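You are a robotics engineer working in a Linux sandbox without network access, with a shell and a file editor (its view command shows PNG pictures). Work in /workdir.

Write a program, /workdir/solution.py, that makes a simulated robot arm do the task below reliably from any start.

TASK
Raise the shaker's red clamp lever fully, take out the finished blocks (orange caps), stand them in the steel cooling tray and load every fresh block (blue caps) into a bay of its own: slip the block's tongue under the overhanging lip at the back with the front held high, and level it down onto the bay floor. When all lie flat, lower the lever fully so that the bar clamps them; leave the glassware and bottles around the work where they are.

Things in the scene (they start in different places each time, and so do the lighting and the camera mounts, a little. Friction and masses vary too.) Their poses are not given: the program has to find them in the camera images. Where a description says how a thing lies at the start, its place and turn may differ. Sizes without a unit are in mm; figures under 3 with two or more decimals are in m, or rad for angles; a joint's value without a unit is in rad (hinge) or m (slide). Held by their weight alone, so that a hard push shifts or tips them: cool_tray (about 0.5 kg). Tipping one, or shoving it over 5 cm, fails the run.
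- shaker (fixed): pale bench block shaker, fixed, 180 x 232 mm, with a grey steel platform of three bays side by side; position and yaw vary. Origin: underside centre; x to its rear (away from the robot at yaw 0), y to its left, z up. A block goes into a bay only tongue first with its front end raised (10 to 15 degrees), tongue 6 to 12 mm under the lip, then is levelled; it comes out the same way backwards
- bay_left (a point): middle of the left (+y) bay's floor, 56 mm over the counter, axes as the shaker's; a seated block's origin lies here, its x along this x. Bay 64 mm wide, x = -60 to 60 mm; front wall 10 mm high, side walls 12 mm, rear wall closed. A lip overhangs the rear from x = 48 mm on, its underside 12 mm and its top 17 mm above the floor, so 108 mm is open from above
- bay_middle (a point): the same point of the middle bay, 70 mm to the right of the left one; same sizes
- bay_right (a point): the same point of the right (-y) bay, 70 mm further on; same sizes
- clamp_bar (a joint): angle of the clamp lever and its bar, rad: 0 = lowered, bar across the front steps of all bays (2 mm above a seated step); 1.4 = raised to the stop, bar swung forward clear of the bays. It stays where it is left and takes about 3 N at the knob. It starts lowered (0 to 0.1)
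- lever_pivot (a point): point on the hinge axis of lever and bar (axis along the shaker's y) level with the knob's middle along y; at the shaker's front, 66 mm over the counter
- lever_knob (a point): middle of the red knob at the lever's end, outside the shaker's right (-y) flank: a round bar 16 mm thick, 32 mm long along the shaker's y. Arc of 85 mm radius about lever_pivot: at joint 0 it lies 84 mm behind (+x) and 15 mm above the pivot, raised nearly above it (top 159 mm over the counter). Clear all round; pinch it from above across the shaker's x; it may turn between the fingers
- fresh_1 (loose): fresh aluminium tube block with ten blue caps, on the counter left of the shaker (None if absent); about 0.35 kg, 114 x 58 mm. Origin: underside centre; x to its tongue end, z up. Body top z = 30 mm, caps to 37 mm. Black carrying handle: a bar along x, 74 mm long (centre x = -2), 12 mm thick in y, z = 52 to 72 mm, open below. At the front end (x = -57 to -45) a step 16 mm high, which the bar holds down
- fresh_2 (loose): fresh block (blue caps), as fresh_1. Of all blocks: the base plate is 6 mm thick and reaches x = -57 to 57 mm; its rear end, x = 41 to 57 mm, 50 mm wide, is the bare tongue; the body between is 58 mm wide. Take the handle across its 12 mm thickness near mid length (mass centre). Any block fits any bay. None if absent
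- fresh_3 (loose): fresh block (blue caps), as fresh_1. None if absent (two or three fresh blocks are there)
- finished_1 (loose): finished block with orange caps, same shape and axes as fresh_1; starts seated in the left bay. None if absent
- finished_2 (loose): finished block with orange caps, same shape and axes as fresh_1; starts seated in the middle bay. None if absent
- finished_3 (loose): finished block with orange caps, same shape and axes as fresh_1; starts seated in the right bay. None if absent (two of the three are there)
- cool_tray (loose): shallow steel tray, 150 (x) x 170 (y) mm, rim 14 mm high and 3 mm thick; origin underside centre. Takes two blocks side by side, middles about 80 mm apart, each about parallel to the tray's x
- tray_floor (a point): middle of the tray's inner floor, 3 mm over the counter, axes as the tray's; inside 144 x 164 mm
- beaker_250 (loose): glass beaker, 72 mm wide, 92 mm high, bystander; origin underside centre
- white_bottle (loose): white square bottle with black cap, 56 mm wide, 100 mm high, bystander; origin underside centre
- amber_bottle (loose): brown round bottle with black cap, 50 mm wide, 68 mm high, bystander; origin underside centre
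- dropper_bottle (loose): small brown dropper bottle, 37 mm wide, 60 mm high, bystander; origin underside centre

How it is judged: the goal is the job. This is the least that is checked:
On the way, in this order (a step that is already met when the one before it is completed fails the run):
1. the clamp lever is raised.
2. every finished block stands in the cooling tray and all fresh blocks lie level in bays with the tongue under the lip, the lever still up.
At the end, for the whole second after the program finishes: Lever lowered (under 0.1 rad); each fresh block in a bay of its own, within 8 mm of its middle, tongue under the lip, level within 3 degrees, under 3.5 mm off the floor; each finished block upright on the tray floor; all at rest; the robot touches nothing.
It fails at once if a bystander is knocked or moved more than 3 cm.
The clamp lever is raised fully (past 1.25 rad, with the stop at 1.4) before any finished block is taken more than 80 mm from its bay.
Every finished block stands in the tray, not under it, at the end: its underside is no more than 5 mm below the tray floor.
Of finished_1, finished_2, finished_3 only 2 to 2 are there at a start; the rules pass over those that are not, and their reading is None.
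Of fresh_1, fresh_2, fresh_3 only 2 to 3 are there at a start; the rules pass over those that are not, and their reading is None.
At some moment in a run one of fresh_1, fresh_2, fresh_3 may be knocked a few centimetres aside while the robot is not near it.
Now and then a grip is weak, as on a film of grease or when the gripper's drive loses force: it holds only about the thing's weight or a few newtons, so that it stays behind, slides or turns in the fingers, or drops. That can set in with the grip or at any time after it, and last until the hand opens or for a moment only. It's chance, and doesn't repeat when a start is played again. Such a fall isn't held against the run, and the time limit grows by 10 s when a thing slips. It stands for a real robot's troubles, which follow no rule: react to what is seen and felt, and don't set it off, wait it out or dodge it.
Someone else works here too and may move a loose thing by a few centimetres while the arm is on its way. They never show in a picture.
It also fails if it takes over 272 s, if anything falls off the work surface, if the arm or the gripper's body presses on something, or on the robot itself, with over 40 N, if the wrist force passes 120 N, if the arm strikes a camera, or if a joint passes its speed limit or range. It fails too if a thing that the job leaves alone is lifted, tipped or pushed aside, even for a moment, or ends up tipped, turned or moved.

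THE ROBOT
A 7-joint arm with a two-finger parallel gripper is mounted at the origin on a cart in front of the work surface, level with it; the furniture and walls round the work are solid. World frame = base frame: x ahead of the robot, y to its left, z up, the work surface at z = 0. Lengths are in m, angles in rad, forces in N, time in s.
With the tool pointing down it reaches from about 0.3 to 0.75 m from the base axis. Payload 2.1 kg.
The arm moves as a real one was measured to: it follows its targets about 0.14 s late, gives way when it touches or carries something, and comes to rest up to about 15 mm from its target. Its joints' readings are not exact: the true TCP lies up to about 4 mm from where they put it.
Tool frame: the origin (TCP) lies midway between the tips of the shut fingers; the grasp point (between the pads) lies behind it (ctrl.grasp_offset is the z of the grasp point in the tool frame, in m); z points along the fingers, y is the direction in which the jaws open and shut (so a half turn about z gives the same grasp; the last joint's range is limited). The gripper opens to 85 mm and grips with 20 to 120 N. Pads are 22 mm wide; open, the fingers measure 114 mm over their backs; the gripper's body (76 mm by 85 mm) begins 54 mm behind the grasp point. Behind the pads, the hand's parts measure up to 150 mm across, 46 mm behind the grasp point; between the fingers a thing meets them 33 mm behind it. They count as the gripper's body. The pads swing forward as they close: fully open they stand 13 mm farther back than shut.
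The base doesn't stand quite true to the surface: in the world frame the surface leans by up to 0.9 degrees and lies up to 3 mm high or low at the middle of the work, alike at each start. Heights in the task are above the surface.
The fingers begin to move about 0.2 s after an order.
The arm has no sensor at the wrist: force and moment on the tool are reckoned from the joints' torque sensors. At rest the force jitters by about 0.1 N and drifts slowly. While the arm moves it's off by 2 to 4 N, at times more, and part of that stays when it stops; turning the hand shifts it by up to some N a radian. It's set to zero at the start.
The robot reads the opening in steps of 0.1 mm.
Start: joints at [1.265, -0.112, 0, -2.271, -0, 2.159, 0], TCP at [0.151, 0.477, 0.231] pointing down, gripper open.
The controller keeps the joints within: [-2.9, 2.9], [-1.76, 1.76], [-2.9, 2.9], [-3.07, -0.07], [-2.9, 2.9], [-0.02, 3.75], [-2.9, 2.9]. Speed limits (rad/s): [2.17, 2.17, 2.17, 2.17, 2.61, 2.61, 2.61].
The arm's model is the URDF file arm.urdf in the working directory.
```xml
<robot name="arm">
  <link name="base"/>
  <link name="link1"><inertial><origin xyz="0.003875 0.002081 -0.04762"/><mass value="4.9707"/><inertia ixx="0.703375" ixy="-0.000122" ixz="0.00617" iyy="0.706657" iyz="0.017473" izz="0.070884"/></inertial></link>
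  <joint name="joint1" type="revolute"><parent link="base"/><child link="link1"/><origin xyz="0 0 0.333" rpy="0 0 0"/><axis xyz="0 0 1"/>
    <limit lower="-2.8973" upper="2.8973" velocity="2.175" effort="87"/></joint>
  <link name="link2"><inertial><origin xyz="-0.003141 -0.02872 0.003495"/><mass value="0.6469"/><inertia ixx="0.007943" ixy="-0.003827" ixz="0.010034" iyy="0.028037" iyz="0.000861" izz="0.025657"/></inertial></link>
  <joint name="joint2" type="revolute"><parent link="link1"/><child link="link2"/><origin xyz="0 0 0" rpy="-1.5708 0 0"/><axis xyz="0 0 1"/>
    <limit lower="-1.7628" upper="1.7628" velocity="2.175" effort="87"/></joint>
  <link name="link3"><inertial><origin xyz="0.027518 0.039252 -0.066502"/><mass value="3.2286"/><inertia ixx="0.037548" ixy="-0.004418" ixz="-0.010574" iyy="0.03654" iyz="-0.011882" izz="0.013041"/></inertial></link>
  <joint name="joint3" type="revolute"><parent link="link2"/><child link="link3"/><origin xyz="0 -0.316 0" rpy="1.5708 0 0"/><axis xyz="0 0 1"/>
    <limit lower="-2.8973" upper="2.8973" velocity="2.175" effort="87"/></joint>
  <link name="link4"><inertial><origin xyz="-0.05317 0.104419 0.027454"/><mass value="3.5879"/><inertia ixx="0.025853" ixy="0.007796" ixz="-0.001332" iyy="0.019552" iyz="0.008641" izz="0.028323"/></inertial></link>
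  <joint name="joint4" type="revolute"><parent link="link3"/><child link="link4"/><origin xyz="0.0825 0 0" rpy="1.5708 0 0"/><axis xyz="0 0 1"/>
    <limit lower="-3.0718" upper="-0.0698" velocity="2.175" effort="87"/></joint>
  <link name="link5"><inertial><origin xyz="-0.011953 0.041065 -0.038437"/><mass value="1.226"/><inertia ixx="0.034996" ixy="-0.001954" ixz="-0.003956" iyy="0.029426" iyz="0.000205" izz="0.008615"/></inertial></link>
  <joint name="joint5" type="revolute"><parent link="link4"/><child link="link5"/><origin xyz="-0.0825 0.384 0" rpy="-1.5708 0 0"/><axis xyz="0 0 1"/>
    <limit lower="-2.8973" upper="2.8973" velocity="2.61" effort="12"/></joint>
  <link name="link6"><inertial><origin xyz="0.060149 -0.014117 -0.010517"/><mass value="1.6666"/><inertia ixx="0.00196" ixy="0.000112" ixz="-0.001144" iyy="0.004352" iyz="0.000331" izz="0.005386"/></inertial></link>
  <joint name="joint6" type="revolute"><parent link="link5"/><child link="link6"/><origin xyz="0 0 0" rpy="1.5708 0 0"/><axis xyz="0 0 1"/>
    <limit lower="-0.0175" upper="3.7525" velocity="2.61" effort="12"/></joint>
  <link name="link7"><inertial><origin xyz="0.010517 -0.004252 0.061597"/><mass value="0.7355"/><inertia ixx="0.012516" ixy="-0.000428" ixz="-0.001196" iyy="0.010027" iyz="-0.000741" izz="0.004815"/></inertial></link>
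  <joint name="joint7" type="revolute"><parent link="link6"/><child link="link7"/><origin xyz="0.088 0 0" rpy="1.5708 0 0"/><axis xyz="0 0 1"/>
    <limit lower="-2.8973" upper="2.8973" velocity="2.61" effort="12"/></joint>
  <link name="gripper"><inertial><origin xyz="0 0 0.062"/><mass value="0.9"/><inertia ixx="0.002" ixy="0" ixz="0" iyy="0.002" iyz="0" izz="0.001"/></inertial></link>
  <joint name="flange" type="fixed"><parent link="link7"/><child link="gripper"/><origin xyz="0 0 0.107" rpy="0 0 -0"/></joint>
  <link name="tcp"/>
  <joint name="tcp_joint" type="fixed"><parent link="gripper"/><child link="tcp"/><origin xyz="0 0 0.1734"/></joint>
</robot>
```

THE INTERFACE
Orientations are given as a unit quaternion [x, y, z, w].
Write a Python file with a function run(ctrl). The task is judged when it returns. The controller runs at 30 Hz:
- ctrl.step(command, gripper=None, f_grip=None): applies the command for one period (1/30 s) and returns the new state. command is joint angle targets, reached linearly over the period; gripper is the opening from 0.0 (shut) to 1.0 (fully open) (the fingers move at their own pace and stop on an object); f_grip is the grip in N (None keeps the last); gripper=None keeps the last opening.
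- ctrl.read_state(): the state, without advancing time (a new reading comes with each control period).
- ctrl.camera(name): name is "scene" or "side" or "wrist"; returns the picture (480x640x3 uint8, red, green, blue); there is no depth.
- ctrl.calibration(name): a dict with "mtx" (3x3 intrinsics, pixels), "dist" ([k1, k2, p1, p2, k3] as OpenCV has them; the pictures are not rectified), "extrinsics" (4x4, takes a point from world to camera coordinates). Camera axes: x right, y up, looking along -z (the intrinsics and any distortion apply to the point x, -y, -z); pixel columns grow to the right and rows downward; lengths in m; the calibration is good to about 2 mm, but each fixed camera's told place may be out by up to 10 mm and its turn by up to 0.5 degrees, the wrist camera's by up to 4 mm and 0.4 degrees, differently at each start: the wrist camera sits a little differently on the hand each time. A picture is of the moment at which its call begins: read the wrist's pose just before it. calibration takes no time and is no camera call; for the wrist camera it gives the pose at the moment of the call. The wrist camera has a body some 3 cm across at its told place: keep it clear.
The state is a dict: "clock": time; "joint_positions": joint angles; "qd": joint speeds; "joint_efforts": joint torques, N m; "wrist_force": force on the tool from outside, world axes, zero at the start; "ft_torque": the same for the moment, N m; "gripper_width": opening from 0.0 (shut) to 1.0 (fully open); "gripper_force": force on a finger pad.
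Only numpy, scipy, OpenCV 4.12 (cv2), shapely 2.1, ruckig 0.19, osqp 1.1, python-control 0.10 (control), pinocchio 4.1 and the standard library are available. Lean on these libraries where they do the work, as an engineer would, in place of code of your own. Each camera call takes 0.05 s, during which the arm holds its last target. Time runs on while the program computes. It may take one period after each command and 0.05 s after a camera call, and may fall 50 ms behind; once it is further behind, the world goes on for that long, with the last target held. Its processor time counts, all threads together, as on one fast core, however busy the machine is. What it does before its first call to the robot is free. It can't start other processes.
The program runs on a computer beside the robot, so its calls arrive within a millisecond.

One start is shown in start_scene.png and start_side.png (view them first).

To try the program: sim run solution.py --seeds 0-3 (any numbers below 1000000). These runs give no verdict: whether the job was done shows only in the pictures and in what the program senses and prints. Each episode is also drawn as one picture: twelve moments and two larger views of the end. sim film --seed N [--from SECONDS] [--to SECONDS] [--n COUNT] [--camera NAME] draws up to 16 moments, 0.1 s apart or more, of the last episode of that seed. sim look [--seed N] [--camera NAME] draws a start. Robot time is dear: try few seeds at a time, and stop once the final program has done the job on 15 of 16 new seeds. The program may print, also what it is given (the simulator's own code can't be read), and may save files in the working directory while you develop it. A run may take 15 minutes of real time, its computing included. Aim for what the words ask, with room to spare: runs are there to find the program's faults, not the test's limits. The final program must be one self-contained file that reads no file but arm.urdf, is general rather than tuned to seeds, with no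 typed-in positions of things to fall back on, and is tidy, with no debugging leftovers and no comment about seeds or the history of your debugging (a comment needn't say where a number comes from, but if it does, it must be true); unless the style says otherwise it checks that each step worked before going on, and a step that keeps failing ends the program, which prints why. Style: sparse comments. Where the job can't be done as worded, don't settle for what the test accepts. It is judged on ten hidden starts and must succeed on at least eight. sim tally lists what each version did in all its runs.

View /workdir/start_scene.png

View /workdir/start_side.png

```bash
cd /workdir; ls -la; sim --help; sim run --help; sim film --help; sim look --help; nproc; python3 -V; python3 -c "import cv2, pinocchio, scipy; print(cv2.__version__)"; python3 -c "import matplotlib"
```

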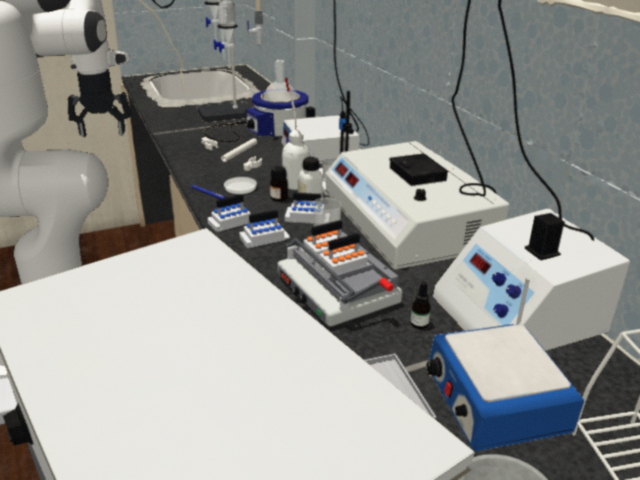

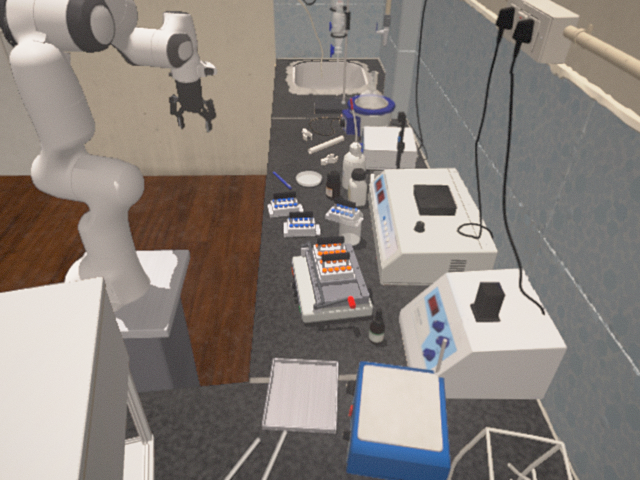

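```text
total 924
drwxr-xr-x  3 agent agent   4096 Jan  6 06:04 .
drwxr-xr-x 23 root  root    4096 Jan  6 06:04 ..
-rw-r--r--  1 agent agent   3563 Jan  1  1970 arm.urdf
drwxr-xr-x  2 agent agent   4096 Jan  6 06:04 pics
-rw-r--r--  1 agent agent 424382 Jan  1  1970 start_scene.png
-rw-r--r--  1 agent agent 499871 Jan  1  1970 start_side.png
usage: sim [-h] {run,look,film,tally} ...

positional arguments:
  {run,look,film,tally}

options:
  -h, --help            show this help message and exit
usage: sim run [-h] [--seeds SEEDS] [--film] program

positional arguments:
  program

options:
  -h, --help     show this help message and exit
  --seeds SEEDS
  --film
usage: sim film [-h] [--seed SEED] [--from START] [--to STOP] [--n N]
                [--camera CAMERA]

options:
  -h, --help       show this help message and exit
  --seed SEED
  --from START
  --to STOP
  --n N
  --camera CAMERA
usage: sim look [-h] [--seed SEED] [--camera CAMERA]

options:
  -h, --help       show this help message and exit
  --seed SEED
  --camera CAMERA
4
Python 3.13.15
4.12.0
```

```bash
cd /workdir; ls pics; python3 -c "import matplotlib; print('mpl')"; for s in 1 2 3; do sim look --seed $s --camera side; done; sim look --seed 0 --camera wrist; ls pics; sim tally
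```

```text
mpl
picture: /workdir/pics/look_1.png
picture: /workdir/pics/look_2.png
picture: /workdir/pics/look_3.png
picture: /workdir/pics/look_4.png
look_1.png
look_2.png
look_3.png
look_4.png
no runs yet
```

```bash
cd /workdir; python3 -c "
import cv2,numpy as np
a=[cv2.imread(f'pics/look_{i}.png') for i in range(1,5)]
print([x.shape for x in a])
cv2.imwrite('pics/m.png',np.vstack([np.hstack(a[:2]),np.hstack(a[2:])]))"
```

View /workdir/pics/m.png

```text
[(480, 640, 3), (480, 640, 3), (480, 640, 3), (480, 640, 3)]
```

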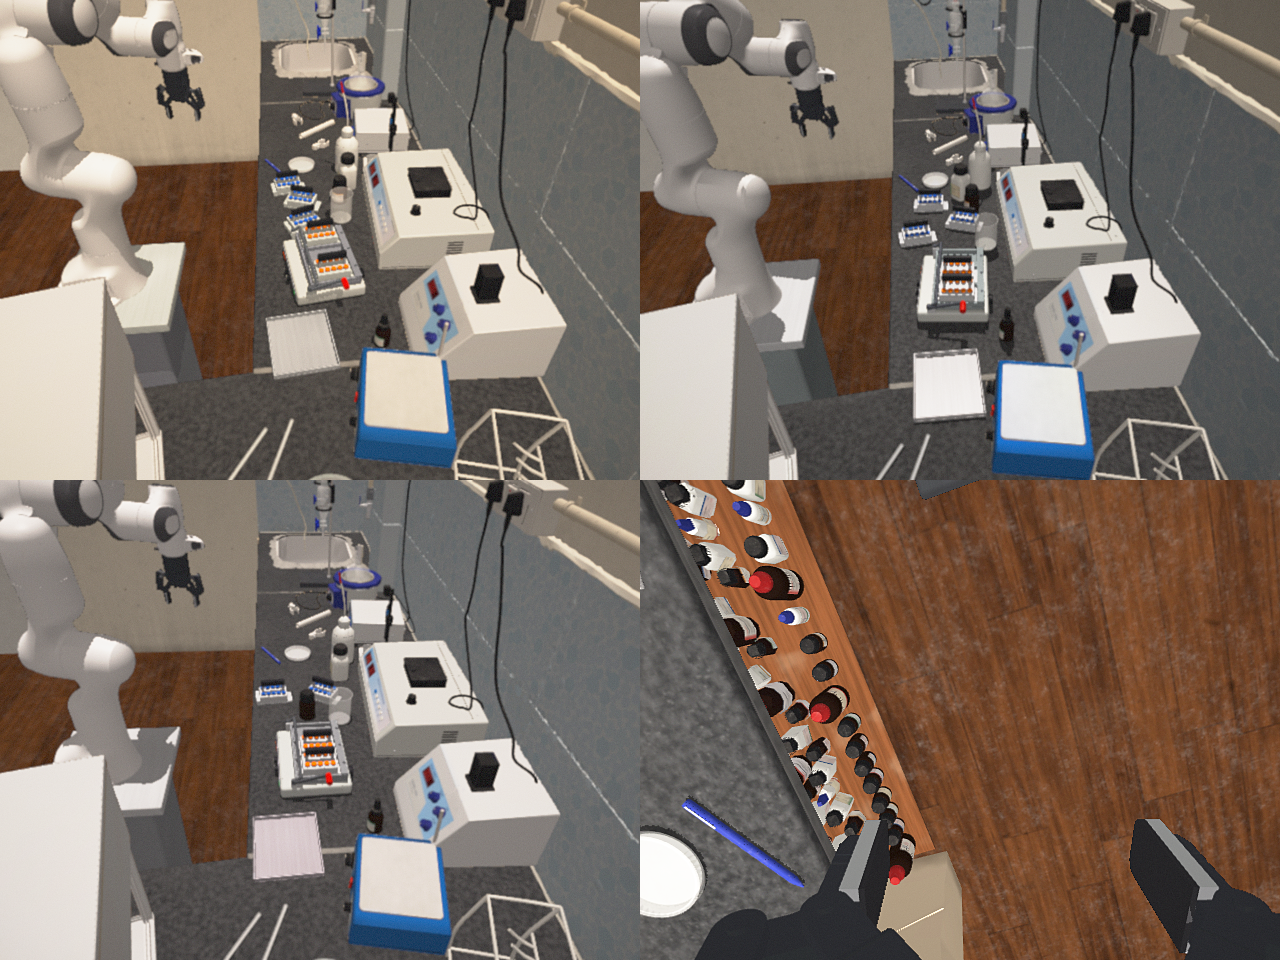

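```bash
cd /workdir; mkdir -p d; cat > p0.py <<'E'
import numpy as np, pinocchio as pin, pickle
np.set_printoptions(precision=4,suppress=True)
def run(ctrl):
    m=pin.buildModelFromUrdf('arm.urdf'); d=m.createData()
    s=ctrl.read_state(); print(s, ctrl.grasp_offset, [a for a in dir(ctrl) if a[0]!='_'])
    pin.framesForwardKinematics(m,d,np.array(s['joint_positions'])); T=d.oMf[m.getFrameId('tcp')].homogeneous
    print(T)
    o={}
    for n in ['scene','side','wrist']:
        c=ctrl.calibration(n); print(n,np.array(c['mtx']),c['dist']); print(np.linalg.inv(c['extrinsics']))
        o[n]=(c,ctrl.camera(n))
    print(np.linalg.inv(T)@np.linalg.inv(c['extrinsics']))
    pickle.dump(o,open('d/p0.pkl','wb'))
E
time sim run p0.py --seeds 0; ls d pics
```

```text
seed 0: ran (1.45 s)
  peaks (forces smoothed over 0.04 s; joint_speed as a share of its limit): {'wrist_N': 0.03, 'joint_speed': 0.0}
  printed:
    {'clock': 0.0, 'joint_positions': array([ 1.265 , -0.1111, -0.001 , -2.2702, -0.    ,  2.1591,  0.    ]), 'qd': array([-0.0025, -0.001 , -0.0022,  0.0001,  0.0011,  0.0035,  0.0003]), 'joint_efforts': array([  0.0124, -26.6123,  -0.0199,  22.3449,   0.5691,   2.4452,
            -0.0179]), 'wrist_force': array([0., 0., 0.]), 'ft_torque': array([-0.0016, -0.001 , -0.0024]), 'gripper_force': 0.0, 'gripper_width': 1.0003747072599531} -0.0187 ['MotionError', 'calibration', 'camera', 'grasp_offset', 'read_state', 'step']
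    [[ 0.3021  0.9533 -0.0001  0.1511]
     [ 0.9533 -0.3021  0.      0.4768]
     [-0.     -0.0001 -1.      0.2313]
     [ 0.      0.      0.      1.    ]]
    scene [[617.9654   0.     321.0941]
     [  0.     617.9654 240.8558]
     [  0.       0.       1.    ]] [-0.1034  0.      0.      0.      0.    ]
    [[ 0.9073  0.2264 -0.3543  0.0644]
     [-0.4189  0.4138 -0.8082 -1.0574]
     [-0.0363  0.8817  0.4703  0.7207]
     [ 0.      0.      0.      1.    ]]
    side [[481.6493   0.     320.5037]
     [  0.     481.6493 243.6655]
     [  0.       0.       1.    ]] [0.0446 0.     0.     0.     0.    ]
    [[ 0.9938  0.0839 -0.0734  0.4492]
     [-0.1091  0.5968 -0.7949 -1.0026]
     [-0.0229  0.798   0.6022  0.8691]
     [ 0.      0.      0.      1.    ]]
    wrist [[424.0882   0.     319.4183]
     [  0.     424.0882 248.5651]
     [  0.       0.       1.    ]] [0.0014 0.     0.     0.     0.    ]
    [[-0.9536 -0.2845 -0.0982  0.1412]
     [ 0.301  -0.9018 -0.3101  0.3932]
     [-0.0003 -0.3253  0.9456  0.3742]
     [ 0.      0.      0.      1.    ]]
    [[-0.0011 -0.9456 -0.3253 -0.0827]
     [-1.      0.0012 -0.0001  0.0158]
     [ 0.0004  0.3253 -0.9456 -0.1429]
     [ 0.      0.      0.      1.    ]]
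1 run
d:
p0.pkl

pics:
look_1.png
look_2.png
look_3.png
look_4.png
m.png

real	0m12.817s
user	0m0.058s
sys	0m0.019s
```

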